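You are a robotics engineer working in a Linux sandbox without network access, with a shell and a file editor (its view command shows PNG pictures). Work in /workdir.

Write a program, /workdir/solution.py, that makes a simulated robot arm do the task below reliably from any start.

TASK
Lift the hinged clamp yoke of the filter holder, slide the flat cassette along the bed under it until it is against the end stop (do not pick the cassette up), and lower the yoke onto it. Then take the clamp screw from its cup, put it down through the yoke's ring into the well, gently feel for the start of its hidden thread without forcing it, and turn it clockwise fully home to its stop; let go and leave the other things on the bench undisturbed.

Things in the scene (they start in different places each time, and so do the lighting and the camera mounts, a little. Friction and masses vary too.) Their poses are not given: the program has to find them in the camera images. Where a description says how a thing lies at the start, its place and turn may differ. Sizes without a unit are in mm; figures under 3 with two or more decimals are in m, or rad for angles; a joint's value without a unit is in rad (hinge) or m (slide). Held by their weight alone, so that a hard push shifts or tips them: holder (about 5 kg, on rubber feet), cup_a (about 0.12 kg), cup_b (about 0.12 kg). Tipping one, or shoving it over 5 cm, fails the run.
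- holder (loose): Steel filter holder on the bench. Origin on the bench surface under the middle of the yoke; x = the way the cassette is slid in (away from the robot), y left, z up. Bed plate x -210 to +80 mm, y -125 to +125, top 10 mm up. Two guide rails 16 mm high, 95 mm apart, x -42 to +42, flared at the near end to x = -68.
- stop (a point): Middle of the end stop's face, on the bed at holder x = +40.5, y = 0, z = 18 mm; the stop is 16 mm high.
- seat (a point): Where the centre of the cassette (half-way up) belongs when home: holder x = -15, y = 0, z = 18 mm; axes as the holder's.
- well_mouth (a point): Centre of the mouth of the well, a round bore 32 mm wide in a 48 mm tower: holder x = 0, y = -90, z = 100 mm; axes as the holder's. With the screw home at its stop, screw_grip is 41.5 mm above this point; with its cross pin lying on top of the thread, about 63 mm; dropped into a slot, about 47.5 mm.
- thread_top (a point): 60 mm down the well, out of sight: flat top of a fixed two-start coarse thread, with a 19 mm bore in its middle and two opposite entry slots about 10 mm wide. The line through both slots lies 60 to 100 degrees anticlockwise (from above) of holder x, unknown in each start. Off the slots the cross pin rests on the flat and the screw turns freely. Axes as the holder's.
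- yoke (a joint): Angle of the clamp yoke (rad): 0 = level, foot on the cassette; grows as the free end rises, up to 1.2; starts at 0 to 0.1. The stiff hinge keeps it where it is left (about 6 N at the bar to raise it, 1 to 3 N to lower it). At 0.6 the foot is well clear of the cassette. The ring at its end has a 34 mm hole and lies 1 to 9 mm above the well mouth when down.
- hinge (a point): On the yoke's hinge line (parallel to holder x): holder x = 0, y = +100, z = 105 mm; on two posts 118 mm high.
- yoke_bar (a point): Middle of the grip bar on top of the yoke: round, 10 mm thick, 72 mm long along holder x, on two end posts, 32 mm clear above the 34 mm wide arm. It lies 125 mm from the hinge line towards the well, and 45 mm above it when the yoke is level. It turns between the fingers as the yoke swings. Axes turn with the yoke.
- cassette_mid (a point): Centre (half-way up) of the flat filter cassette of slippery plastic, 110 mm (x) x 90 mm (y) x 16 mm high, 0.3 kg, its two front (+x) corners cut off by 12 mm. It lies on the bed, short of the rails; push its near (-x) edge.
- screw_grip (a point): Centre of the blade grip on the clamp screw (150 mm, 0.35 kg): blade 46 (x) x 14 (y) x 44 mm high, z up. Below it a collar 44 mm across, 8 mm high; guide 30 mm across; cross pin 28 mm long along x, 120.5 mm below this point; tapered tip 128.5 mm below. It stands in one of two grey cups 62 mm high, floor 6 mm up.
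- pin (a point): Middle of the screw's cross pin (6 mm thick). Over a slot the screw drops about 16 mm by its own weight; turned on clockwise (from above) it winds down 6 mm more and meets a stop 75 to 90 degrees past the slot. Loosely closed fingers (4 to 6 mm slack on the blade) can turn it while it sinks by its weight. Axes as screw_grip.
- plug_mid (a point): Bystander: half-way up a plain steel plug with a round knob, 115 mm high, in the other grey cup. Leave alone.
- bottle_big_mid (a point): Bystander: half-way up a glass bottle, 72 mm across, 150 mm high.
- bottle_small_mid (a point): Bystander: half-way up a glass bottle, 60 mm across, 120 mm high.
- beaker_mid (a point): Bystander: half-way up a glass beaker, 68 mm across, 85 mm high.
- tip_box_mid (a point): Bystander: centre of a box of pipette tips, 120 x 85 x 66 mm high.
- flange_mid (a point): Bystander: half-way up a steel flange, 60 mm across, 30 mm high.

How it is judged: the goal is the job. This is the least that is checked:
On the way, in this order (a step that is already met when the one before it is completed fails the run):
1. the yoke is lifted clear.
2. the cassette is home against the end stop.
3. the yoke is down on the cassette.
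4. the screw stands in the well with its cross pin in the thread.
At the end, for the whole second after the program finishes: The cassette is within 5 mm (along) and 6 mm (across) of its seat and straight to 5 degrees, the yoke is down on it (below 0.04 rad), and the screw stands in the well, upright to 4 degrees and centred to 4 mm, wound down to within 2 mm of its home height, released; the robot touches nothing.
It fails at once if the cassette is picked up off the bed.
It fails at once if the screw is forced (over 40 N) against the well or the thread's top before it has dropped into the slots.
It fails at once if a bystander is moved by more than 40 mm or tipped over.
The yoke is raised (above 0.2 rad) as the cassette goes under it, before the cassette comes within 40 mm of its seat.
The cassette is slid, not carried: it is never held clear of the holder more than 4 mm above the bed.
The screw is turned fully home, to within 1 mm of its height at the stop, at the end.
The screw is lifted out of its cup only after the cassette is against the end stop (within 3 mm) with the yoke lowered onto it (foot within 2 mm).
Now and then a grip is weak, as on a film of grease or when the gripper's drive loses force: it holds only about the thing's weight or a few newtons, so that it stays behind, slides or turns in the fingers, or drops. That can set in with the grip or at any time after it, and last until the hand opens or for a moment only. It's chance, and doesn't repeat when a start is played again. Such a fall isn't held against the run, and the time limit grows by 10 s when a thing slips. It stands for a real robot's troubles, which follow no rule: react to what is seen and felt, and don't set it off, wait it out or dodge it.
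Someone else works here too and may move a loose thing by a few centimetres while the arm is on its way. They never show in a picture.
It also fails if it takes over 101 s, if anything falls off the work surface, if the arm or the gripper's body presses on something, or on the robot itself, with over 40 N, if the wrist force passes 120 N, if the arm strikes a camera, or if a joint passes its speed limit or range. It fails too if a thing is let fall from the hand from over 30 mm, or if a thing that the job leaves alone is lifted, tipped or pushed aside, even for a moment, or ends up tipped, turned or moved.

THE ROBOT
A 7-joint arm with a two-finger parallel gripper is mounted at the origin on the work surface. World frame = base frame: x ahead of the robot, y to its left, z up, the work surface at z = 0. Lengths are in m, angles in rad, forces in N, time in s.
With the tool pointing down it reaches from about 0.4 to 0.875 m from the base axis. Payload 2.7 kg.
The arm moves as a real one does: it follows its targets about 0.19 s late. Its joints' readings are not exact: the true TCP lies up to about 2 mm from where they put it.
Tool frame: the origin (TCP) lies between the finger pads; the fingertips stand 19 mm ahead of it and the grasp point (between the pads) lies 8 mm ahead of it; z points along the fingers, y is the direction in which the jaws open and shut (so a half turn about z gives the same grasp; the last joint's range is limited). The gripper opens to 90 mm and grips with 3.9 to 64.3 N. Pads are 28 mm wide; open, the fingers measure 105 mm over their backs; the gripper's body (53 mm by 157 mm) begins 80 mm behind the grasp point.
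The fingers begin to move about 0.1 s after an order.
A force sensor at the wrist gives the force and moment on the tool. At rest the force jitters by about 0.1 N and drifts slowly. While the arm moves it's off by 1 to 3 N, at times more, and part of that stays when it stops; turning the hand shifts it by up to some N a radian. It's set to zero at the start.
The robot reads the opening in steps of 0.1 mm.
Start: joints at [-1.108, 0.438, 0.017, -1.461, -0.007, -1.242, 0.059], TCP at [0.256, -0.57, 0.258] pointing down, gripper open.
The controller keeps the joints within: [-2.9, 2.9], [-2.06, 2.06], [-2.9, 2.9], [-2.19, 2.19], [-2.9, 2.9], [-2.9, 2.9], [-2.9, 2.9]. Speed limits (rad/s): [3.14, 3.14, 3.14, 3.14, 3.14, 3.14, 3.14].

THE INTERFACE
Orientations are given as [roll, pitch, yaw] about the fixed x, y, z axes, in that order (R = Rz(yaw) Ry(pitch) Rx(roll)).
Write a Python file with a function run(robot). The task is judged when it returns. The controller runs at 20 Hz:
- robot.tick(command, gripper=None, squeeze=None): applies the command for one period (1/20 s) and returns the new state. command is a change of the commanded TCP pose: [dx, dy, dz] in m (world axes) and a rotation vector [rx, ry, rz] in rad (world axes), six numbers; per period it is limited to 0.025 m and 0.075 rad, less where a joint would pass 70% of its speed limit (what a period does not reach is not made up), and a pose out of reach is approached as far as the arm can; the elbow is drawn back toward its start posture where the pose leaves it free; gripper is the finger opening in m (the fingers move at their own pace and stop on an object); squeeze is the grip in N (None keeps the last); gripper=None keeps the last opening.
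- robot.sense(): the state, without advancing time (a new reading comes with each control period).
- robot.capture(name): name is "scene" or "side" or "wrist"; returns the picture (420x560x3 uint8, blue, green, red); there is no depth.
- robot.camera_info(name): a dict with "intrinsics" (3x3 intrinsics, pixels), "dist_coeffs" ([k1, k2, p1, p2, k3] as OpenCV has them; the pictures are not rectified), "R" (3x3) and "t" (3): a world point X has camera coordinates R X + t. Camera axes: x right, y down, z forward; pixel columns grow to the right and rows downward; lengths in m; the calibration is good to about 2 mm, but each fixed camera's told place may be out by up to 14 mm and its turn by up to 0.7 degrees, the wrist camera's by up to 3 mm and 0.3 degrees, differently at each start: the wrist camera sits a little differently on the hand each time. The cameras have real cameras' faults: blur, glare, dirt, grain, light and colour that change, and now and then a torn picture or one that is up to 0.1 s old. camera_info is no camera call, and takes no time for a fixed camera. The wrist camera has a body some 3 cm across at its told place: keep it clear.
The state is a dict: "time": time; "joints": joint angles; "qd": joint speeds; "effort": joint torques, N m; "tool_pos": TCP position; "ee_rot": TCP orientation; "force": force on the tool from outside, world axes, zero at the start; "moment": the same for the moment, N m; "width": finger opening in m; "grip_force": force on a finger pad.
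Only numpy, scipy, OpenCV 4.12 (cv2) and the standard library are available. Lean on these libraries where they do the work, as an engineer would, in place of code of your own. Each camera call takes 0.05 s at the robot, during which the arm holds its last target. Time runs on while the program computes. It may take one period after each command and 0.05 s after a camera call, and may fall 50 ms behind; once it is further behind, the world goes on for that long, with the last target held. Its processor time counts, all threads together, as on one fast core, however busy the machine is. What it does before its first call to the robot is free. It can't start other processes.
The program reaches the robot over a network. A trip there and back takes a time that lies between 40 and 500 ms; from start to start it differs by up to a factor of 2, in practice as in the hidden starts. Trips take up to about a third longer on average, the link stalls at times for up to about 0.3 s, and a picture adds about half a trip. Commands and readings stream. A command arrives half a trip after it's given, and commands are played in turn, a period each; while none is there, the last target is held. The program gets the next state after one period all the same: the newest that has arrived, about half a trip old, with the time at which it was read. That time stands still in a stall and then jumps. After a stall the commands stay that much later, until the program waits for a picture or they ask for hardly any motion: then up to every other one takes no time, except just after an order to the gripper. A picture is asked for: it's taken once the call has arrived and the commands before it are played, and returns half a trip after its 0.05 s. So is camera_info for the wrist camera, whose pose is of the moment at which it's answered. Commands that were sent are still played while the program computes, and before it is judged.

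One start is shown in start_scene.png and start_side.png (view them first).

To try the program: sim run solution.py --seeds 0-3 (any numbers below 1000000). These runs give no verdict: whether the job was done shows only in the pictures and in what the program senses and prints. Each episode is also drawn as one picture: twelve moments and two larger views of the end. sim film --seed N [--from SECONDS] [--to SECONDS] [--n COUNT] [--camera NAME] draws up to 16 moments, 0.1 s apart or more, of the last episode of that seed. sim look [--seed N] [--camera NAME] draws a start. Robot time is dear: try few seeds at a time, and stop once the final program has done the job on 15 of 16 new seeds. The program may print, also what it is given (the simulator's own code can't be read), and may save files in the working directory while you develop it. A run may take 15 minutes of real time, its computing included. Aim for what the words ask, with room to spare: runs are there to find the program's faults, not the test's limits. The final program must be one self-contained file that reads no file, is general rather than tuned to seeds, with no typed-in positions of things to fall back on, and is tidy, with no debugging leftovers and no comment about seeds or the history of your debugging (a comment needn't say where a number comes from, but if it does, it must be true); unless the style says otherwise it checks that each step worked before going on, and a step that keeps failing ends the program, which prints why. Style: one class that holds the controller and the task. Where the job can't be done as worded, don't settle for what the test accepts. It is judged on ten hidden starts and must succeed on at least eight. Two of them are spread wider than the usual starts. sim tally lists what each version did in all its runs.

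View /workdir/start_scene.png

View /workdir/start_side.png

```bash
cd /workdir; ls -la; sim --help; nproc; python3 -V; which sim
```

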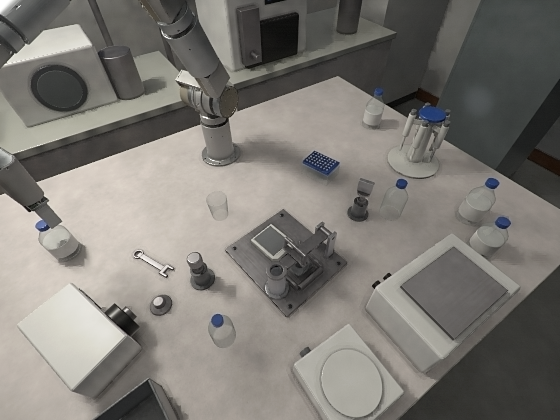

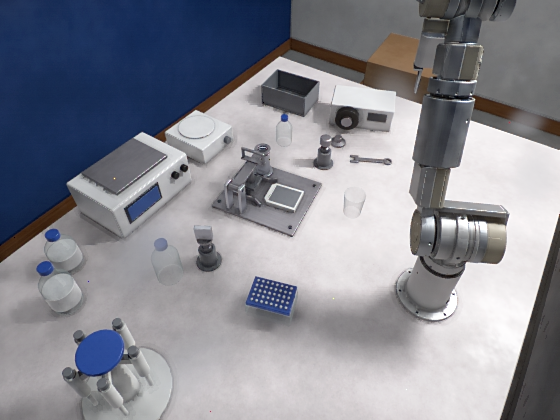

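```text
total 600
drwxr-xr-x  3 agent agent   4096 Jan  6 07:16 .
drwxr-xr-x 23 root  root    4096 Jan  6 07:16 ..
drwxr-xr-x  2 agent agent   4096 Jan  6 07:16 pics
-rw-r--r--  1 agent agent 300151 Jan  1  1970 start_scene.png
-rw-r--r--  1 agent agent 298504 Jan  1  1970 start_side.png
usage: sim [-h] {run,look,film,tally} ...

positional arguments:
  {run,look,film,tally}

options:
  -h, --help            show this help message and exit
4
Python 3.13.15
/bin/sim
```

```bash
cd /workdir; for c in run look film tally; do sim $c --help; done; python3 -c "import cv2,scipy,numpy;print(cv2.__version__,scipy.__version__,numpy.__version__)"; pip list 2>/dev/null; for s in 1 2 3; do sim look --seed $s; done; ls pics
```

```text
usage: sim run [-h] [--seeds SEEDS] [--film] program

positional arguments:
  program

options:
  -h, --help     show this help message and exit
  --seeds SEEDS
  --film
usage: sim look [-h] [--seed SEED] [--camera CAMERA]

options:
  -h, --help       show this help message and exit
  --seed SEED
  --camera CAMERA
usage: sim film [-h] [--seed SEED] [--from START] [--to STOP] [--n N]
                [--camera CAMERA]

options:
  -h, --help       show this help message and exit
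  --seed SEED
  --from START
  --to STOP
  --n N
  --camera CAMERA
usage: sim tally [-h] [program]

positional arguments:
  program

options:
  -h, --help  show this help message and exit
4.12.0 1.16.1 2.3.5
picture: /workdir/pics/look_1.png
picture: /workdir/pics/look_2.png
picture: /workdir/pics/look_3.png
look_1.png
look_2.png
look_3.png
```

View /workdir/pics/look_1.png

View /workdir/pics/look_2.png

View /workdir/pics/look_3.png

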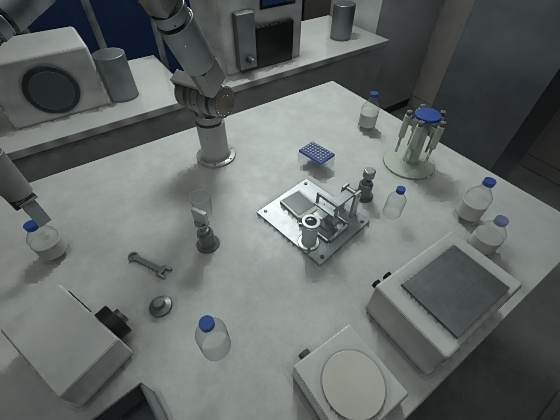

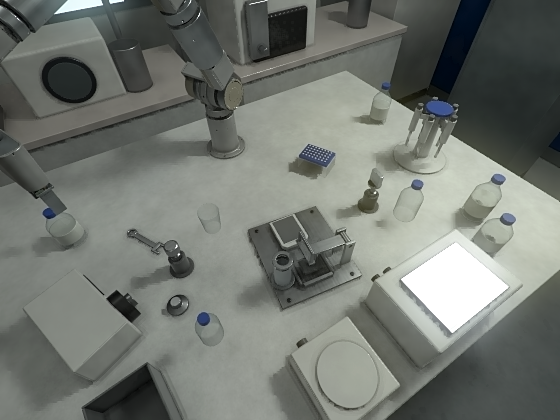

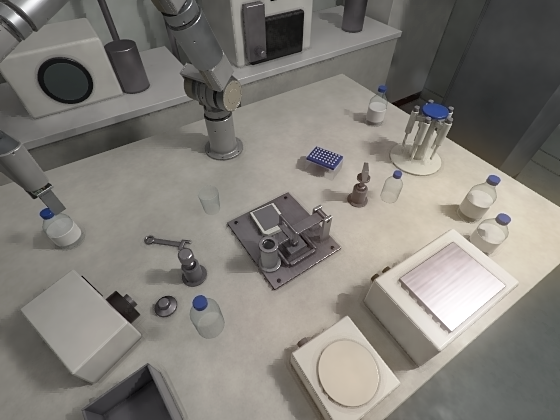

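```bash
mkdir -p /workdir/dev/d && cd /workdir && cat > dev/probe1.py <<'E'
import numpy as np, cv2, pickle, time, os
from scipy.spatial.transform import Rotation as Rot
def run(robot):
    np.set_printoptions(precision=4,suppress=True)
    s=robot.sense(); print(s)
    out=[]
    def snap(n):
        t0=robot.sense()['time']
        im=robot.capture(n); t1=robot.sense()['time']; ci=robot.camera_info(n); s=robot.sense()
        print(n,t0,t1,s['time'])
        out.append((n,im,ci,s))
    for n in ('scene','side','wrist'):
        snap(n); print(out[-1][2])
    p=np.array(s['tool_pos']); R=Rot.from_euler('xyz',s['ee_rot'])
    def go(pt,Rt,T):
        nonlocal p,R
        n=int(T*20); dp=np.array(pt)-p; dr=(Rt*R.inv()).as_rotvec(); u0=0
        for i in range(1,n+1):
            u=i/n; u=u*u*(3-2*u)
            st=robot.tick(list(dp*(u-u0))+list(dr*(u-u0))); u0=u
        p=np.array(pt);R=Rt
        for i in range(14):
            st=robot.tick([0]*6); 
            if i%2==0: print(round(st['time'],2),np.array(st['tool_pos'])-p,np.array(st['force']))
        print(st['joints'],st['ee_rot'])
    R0=R
    go([0.42,-0.35,0.36],R0,1.5); snap('wrist')
    go([0.52,0,0.36],R0,1.8); snap('wrist');snap('scene');snap('side')
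    go([0.52,0,0.25],R0,1.0); snap('wrist')
    pickle.dump(out,open('/workdir/dev/d/p1.pkl','wb'))
E
sim run dev/probe1.py --seeds 0; ls pics dev/d
```

```text
seed 0: ran (9.94 s)
  peaks (forces smoothed over 0.04 s; joint_speed as a share of its limit): {'wrist_N': 0.87, 'joint_speed': 0.19}
  printed:
    {'time': 0.0, 'joints': array([-1.1079,  0.4392,  0.0166, -1.4622, -0.0073, -1.2419,  0.0585]), 'qd': array([-0.002 , -0.0007, -0.0015, -0.0002,  0.001 ,  0.0033, -0.    ]), 'effort': array([ -0.0328, -36.7874,  -1.0424,  15.3389,  -0.5415,  -0.0073,
             0.0318]), 'tool_pos': array([ 0.2558, -0.5699,  0.2566]), 'ee_rot': array([-3.1415,  0.0017, -1.1491]), 'force': array([0., 0., 0.]), 'moment': array([-0.0018, -0.0012, -0.0027]), 'grip_force': 0.0, 'width': 0.08964799999999999}
    scene 0.0 0.15 0.15
    {'intrinsics': array([[305.0833,   0.    , 279.7917],
           [  0.    , 305.0833, 209.7917],
           [  0.    ,   0.    ,   1.    ]]), 'dist_coeffs': array([0., 0., 0., 0., 0.]), 'R': array([[ 0.5372,  0.8435,  0.0053],
           [ 0.6461, -0.4074, -0.6454],
           [-0.5422,  0.3501, -0.7638]]), 't': array([-0.242 , -0.2393,  1.2819])}
    side 0.15 0.3833 0.3833
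    {'intrinsics': array([[418.5125,   0.    , 283.    ],
           [  0.    , 418.5125, 186.05  ],
           [  0.    ,   0.    ,   1.    ]]), 'dist_coeffs': array([ 0.16, -0.22,  0.  ,  0.  ,  0.  ]), 'R': array([[-0.8161, -0.5777,  0.0158],
           [-0.4225,  0.5779, -0.6982],
           [ 0.3942, -0.5765, -0.7157]]), 't': array([0.3817, 0.2963, 1.1178])}
    wrist 0.3833 0.5833 0.6833
    {'intrinsics': array([[344.2862,   0.    , 277.8462],
           [  0.    , 343.7613, 206.6825],
           [  0.    ,   0.    ,   1.    ]]), 'dist_coeffs': array([-0.0539,  0.0594, -0.0003,  0.0005, -0.0197]), 'R': array([[-0.9124, -0.4093,  0.0003],
           [-0.3928,  0.8759,  0.2803],
           [-0.115 ,  0.2557, -0.9599]]), 't': array([-0.003 ,  0.5626,  0.5996])}
    2.25 [-0.0169 -0.0188 -0.0107] [0.132  0.5179 0.3635]
    2.36 [-0.0081 -0.0082 -0.0048] [-0.0413  0.6589 -0.415 ]
    2.45 [-0.0035 -0.0034 -0.0016] [ 0.0831  0.838  -0.0151]
    2.53 [-0.0012 -0.0012 -0.0004] [-0.6047  0.0506  0.0398]
    2.65 [0.0008 0.0007 0.0006] [ 0.3061  0.0821 -0.2409]
    2.75 [0.002  0.0017 0.0011] [ 0.0601  0.354  -0.4214]
    2.85 [0.0013 0.001  0.0016] [-0.1671 -0.2696 -0.1713]
    [-0.6987  0.2241  0.0827 -1.5095 -0.0198 -1.407   0.5314] [ 3.1415 -0.0021 -1.1462]
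    wrist 2.9 3.1583 3.2583
    5.09 [-0.0112 -0.0272  0.0009] [-0.3618  0.6025 -0.7384]
    5.19 [-0.0067 -0.0144  0.0011] [-0.449  -0.4528 -0.0201]
    5.31 [-0.0024 -0.0049  0.0012] [ 0.4489  0.0727 -0.7437]
    5.39 [-0.001  -0.0003  0.001 ] [-0.226   0.5706 -0.2503]
    5.51 [0.     0.0026 0.0008] [-0.0848  0.19   -0.0544]
    5.61 [0.0001 0.0012 0.0008] [-0.1531  0.2254  0.0275]
    5.71 [ 0.0001 -0.      0.0008] [ 0.0577 -0.3028 -0.0869]
    [-0.0944  0.1587  0.1854 -1.5922 -0.0308 -1.3933  1.2439] [ 3.1413 -0.0012 -1.1497]
    wrist 5.7583 6.0 6.1083
    scene 6.1083 6.3083 6.3083
    side 6.3083 6.5083 6.5083
    7.57 [ 0.0002 -0.0003  0.0238] [ 0.0663  0.4318 -0.5579]
    7.68 [-0.     -0.0003  0.0111] [-0.5763  0.2049 -0.3586]
    7.78 [-0.0001 -0.0004  0.0048] [ 0.1708  0.6522 -0.7886]
    7.89 [ 0.0001 -0.0004  0.0022] [ 0.2242  0.2665 -0.0049]
    7.97 [ 0.0002 -0.0004  0.0017] [-0.0865  0.0573 -0.1118]
    8.07 [ 0.0002 -0.0004  0.0014] [0.0233 0.2648 0.0961]
    8.18 [-0.0001 -0.0004  0.0009] [0.1025 0.1859 0.0592]
    [ 0.0059  0.2394  0.0684 -1.758  -0.0179 -1.1452  1.2288] [ 3.1412  0.0001 -1.1491]
    wrist 8.225 8.4667 8.5917
seed 0 drawn, picture: /workdir/pics/film_1_0.png
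1 run
dev/d:
p1.pkl

pics:
film_1_0.png
look_1.png
look_2.png
look_3.png
```

```bash
cd /workdir && cat > dev/v1.py <<'E'
import pickle,cv2,numpy as np
from scipy.spatial.transform import Rotation as Rot
np.set_printoptions(precision=4,suppress=True)
o=pickle.load(open('dev/d/p1.pkl','rb'))
ims=[]
for n,im,ci,s in o:
    C=-ci['R'].T@ci['t']
    if n=='wrist':
        R=Rot.from_euler('xyz',s['ee_rot']).as_matrix()
        print(R.T@(C-s['tool_pos']),'\n',R.T@ci['R'].T); ims.append(im)
    else: print(n,C)
cv2.imwrite('pics/a.png',cv2.resize(np.vstack([np.hstack(ims[:2]),np.hstack(ims[2:])]),None,fx=1.5,fy=1.5,interpolation=cv2.INTER_CUBIC))
E
python3 dev/v1.py
```

View /workdir/pics/a.png

View /workdir/pics/film_1_0.png

```text
scene [ 0.9797 -0.3422  0.826 ]
side [-0.004   0.6938  1.0009]
[ 0.0833  0.003  -0.1613] 
 [[-0.     -0.9604 -0.2787]
 [ 1.     -0.0001  0.0003]
 [-0.0003 -0.2787  0.9604]]
[ 0.0833  0.003  -0.1613] 
 [[-0.0001 -0.9604 -0.2788]
 [ 1.     -0.0002  0.0003]
 [-0.0003 -0.2788  0.9604]]
[ 0.0833  0.003  -0.1613] 
 [[-0.0001 -0.9604 -0.2786]
 [ 1.     -0.0002  0.0003]
 [-0.0004 -0.2786  0.9604]]
scene [ 0.9797 -0.3422  0.826 ]
side [-0.004   0.6938  1.0009]
[ 0.0833  0.003  -0.1613] 
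 [[-0.0001 -0.9604 -0.2787]
 [ 1.     -0.0001  0.0003]
 [-0.0003 -0.2787  0.9604]]
```

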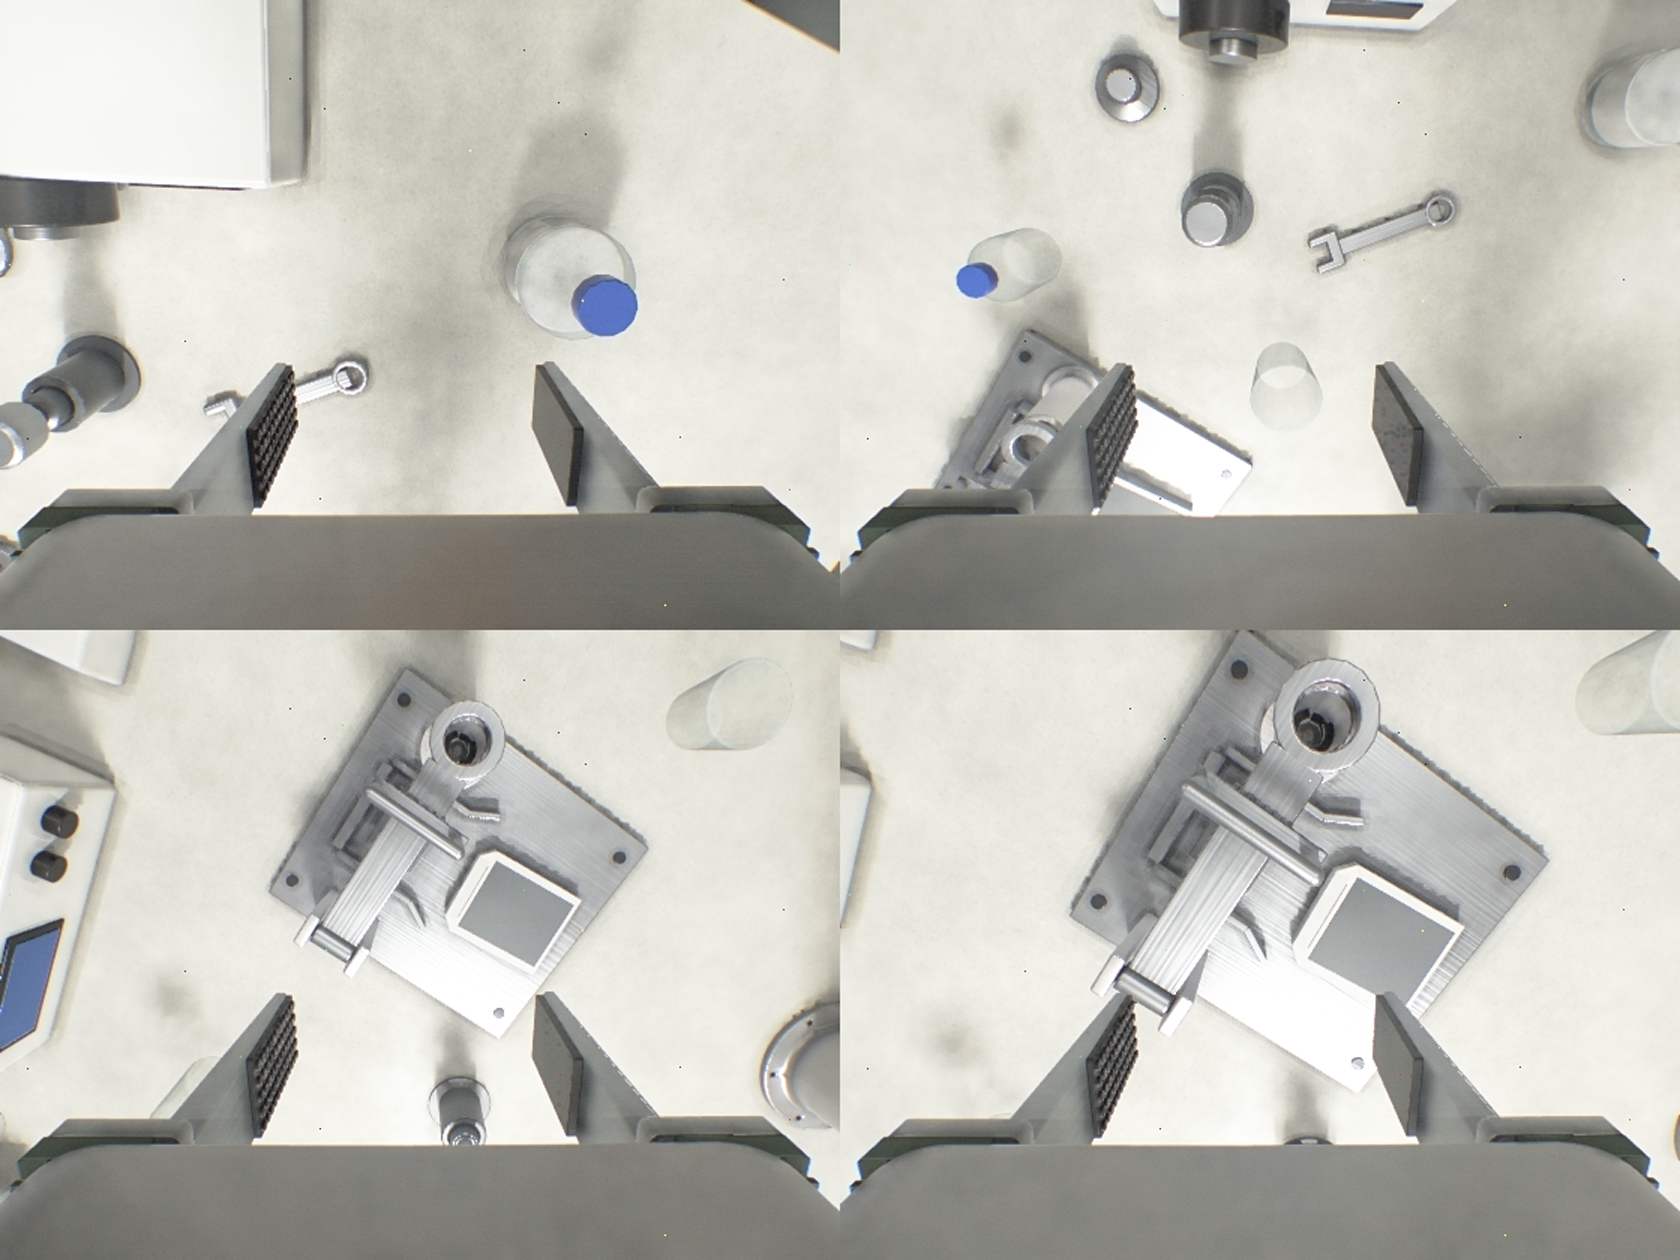

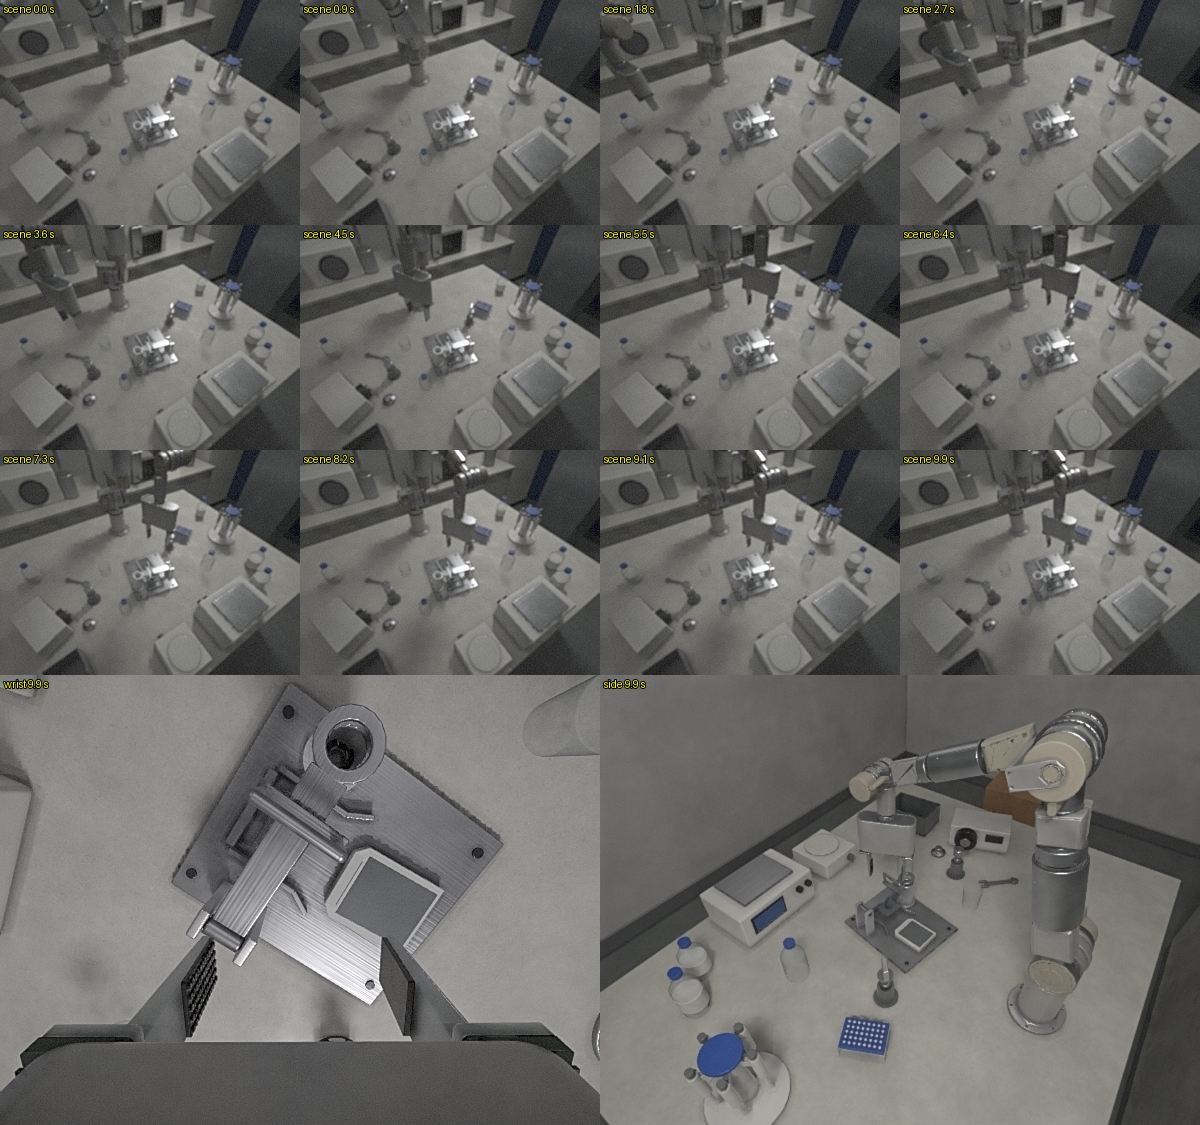

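```bash
cd /workdir && cat > dev/common.py <<'E'
import pickle,cv2,numpy as np
from scipy.spatial.transform import Rotation as Rot
np.set_printoptions(precision=4,suppress=True,linewidth=160)
def back(ci,uv,z):
    n=cv2.undistortPoints(np.array(uv,float).reshape(-1,1,2),ci['intrinsics'],ci['dist_coeffs']).reshape(-1,2)
    d=np.c_[n,np.ones(len(n))]@ci['R']; C=-ci['R'].T@ci['t']
    return C+d*((z-C[2])/d[:,2])[:,None]
def proj(ci,X):
    return cv2.projectPoints(np.array(X,float).reshape(-1,3),cv2.Rodrigues(ci['R'])[0],ci['t'],ci['intrinsics'],ci['dist_coeffs'])[0].reshape(-1,2)
E
cat > dev/v2.py <<'E'
from common import *
o=pickle.load(open('dev/d/p1.pkl','rb'))
ci=o[4][2]
P=back(ci,(np.array([[410,668],[649,852],[499,1038],[269,889]])-[0,630]+.5)/1.5-.5,0.01);print(P,np.linalg.norm(P-np.roll(P,1,0),axis=1))
print(back(ci,(np.array([[460,1100]])-[0,630]+.5)/1.5-.5,0.005))
print(back(o[3][2],(np.array([[1217,207]])-[840,0]+.5)/1.5-.5,0.005))
ex=(P[0]-P[1]+P[3]-P[2]);ex/=np.linalg.norm(ex);print(np.arctan2(ex[1],ex[0]),P.mean(0)+ex*.065)
E
python3 dev/v2.py; for s in $(seq 4 19); do sim look --seed $s >/dev/null; done; python3 -c "
import cv2,numpy as np
I=[cv2.imread(f'pics/look_{s}.png')[120:370,120:450] for s in range(4,20)]
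cv2.imwrite('pics/a.png',cv2.resize(np.vstack([np.hstack(I[i:i+4]) for i in range(0,16,4)]),None,fx=1.4,fy=1.4,interpolation=cv2.INTER_CUBIC))"
```

View /workdir/pics/a.png

```text
[[ 0.6016 -0.1755  0.01  ]
 [ 0.3178 -0.1214  0.01  ]
 [ 0.363   0.1212  0.01  ]
 [ 0.6489  0.068   0.01  ]] [0.2481 0.2889 0.2468 0.2908]
[[0.3665 0.212  0.005 ]]
[[ 0.4693 -0.3731  0.005 ]]
-0.18613702828757916 [ 0.5467 -0.039   0.01  ]
```

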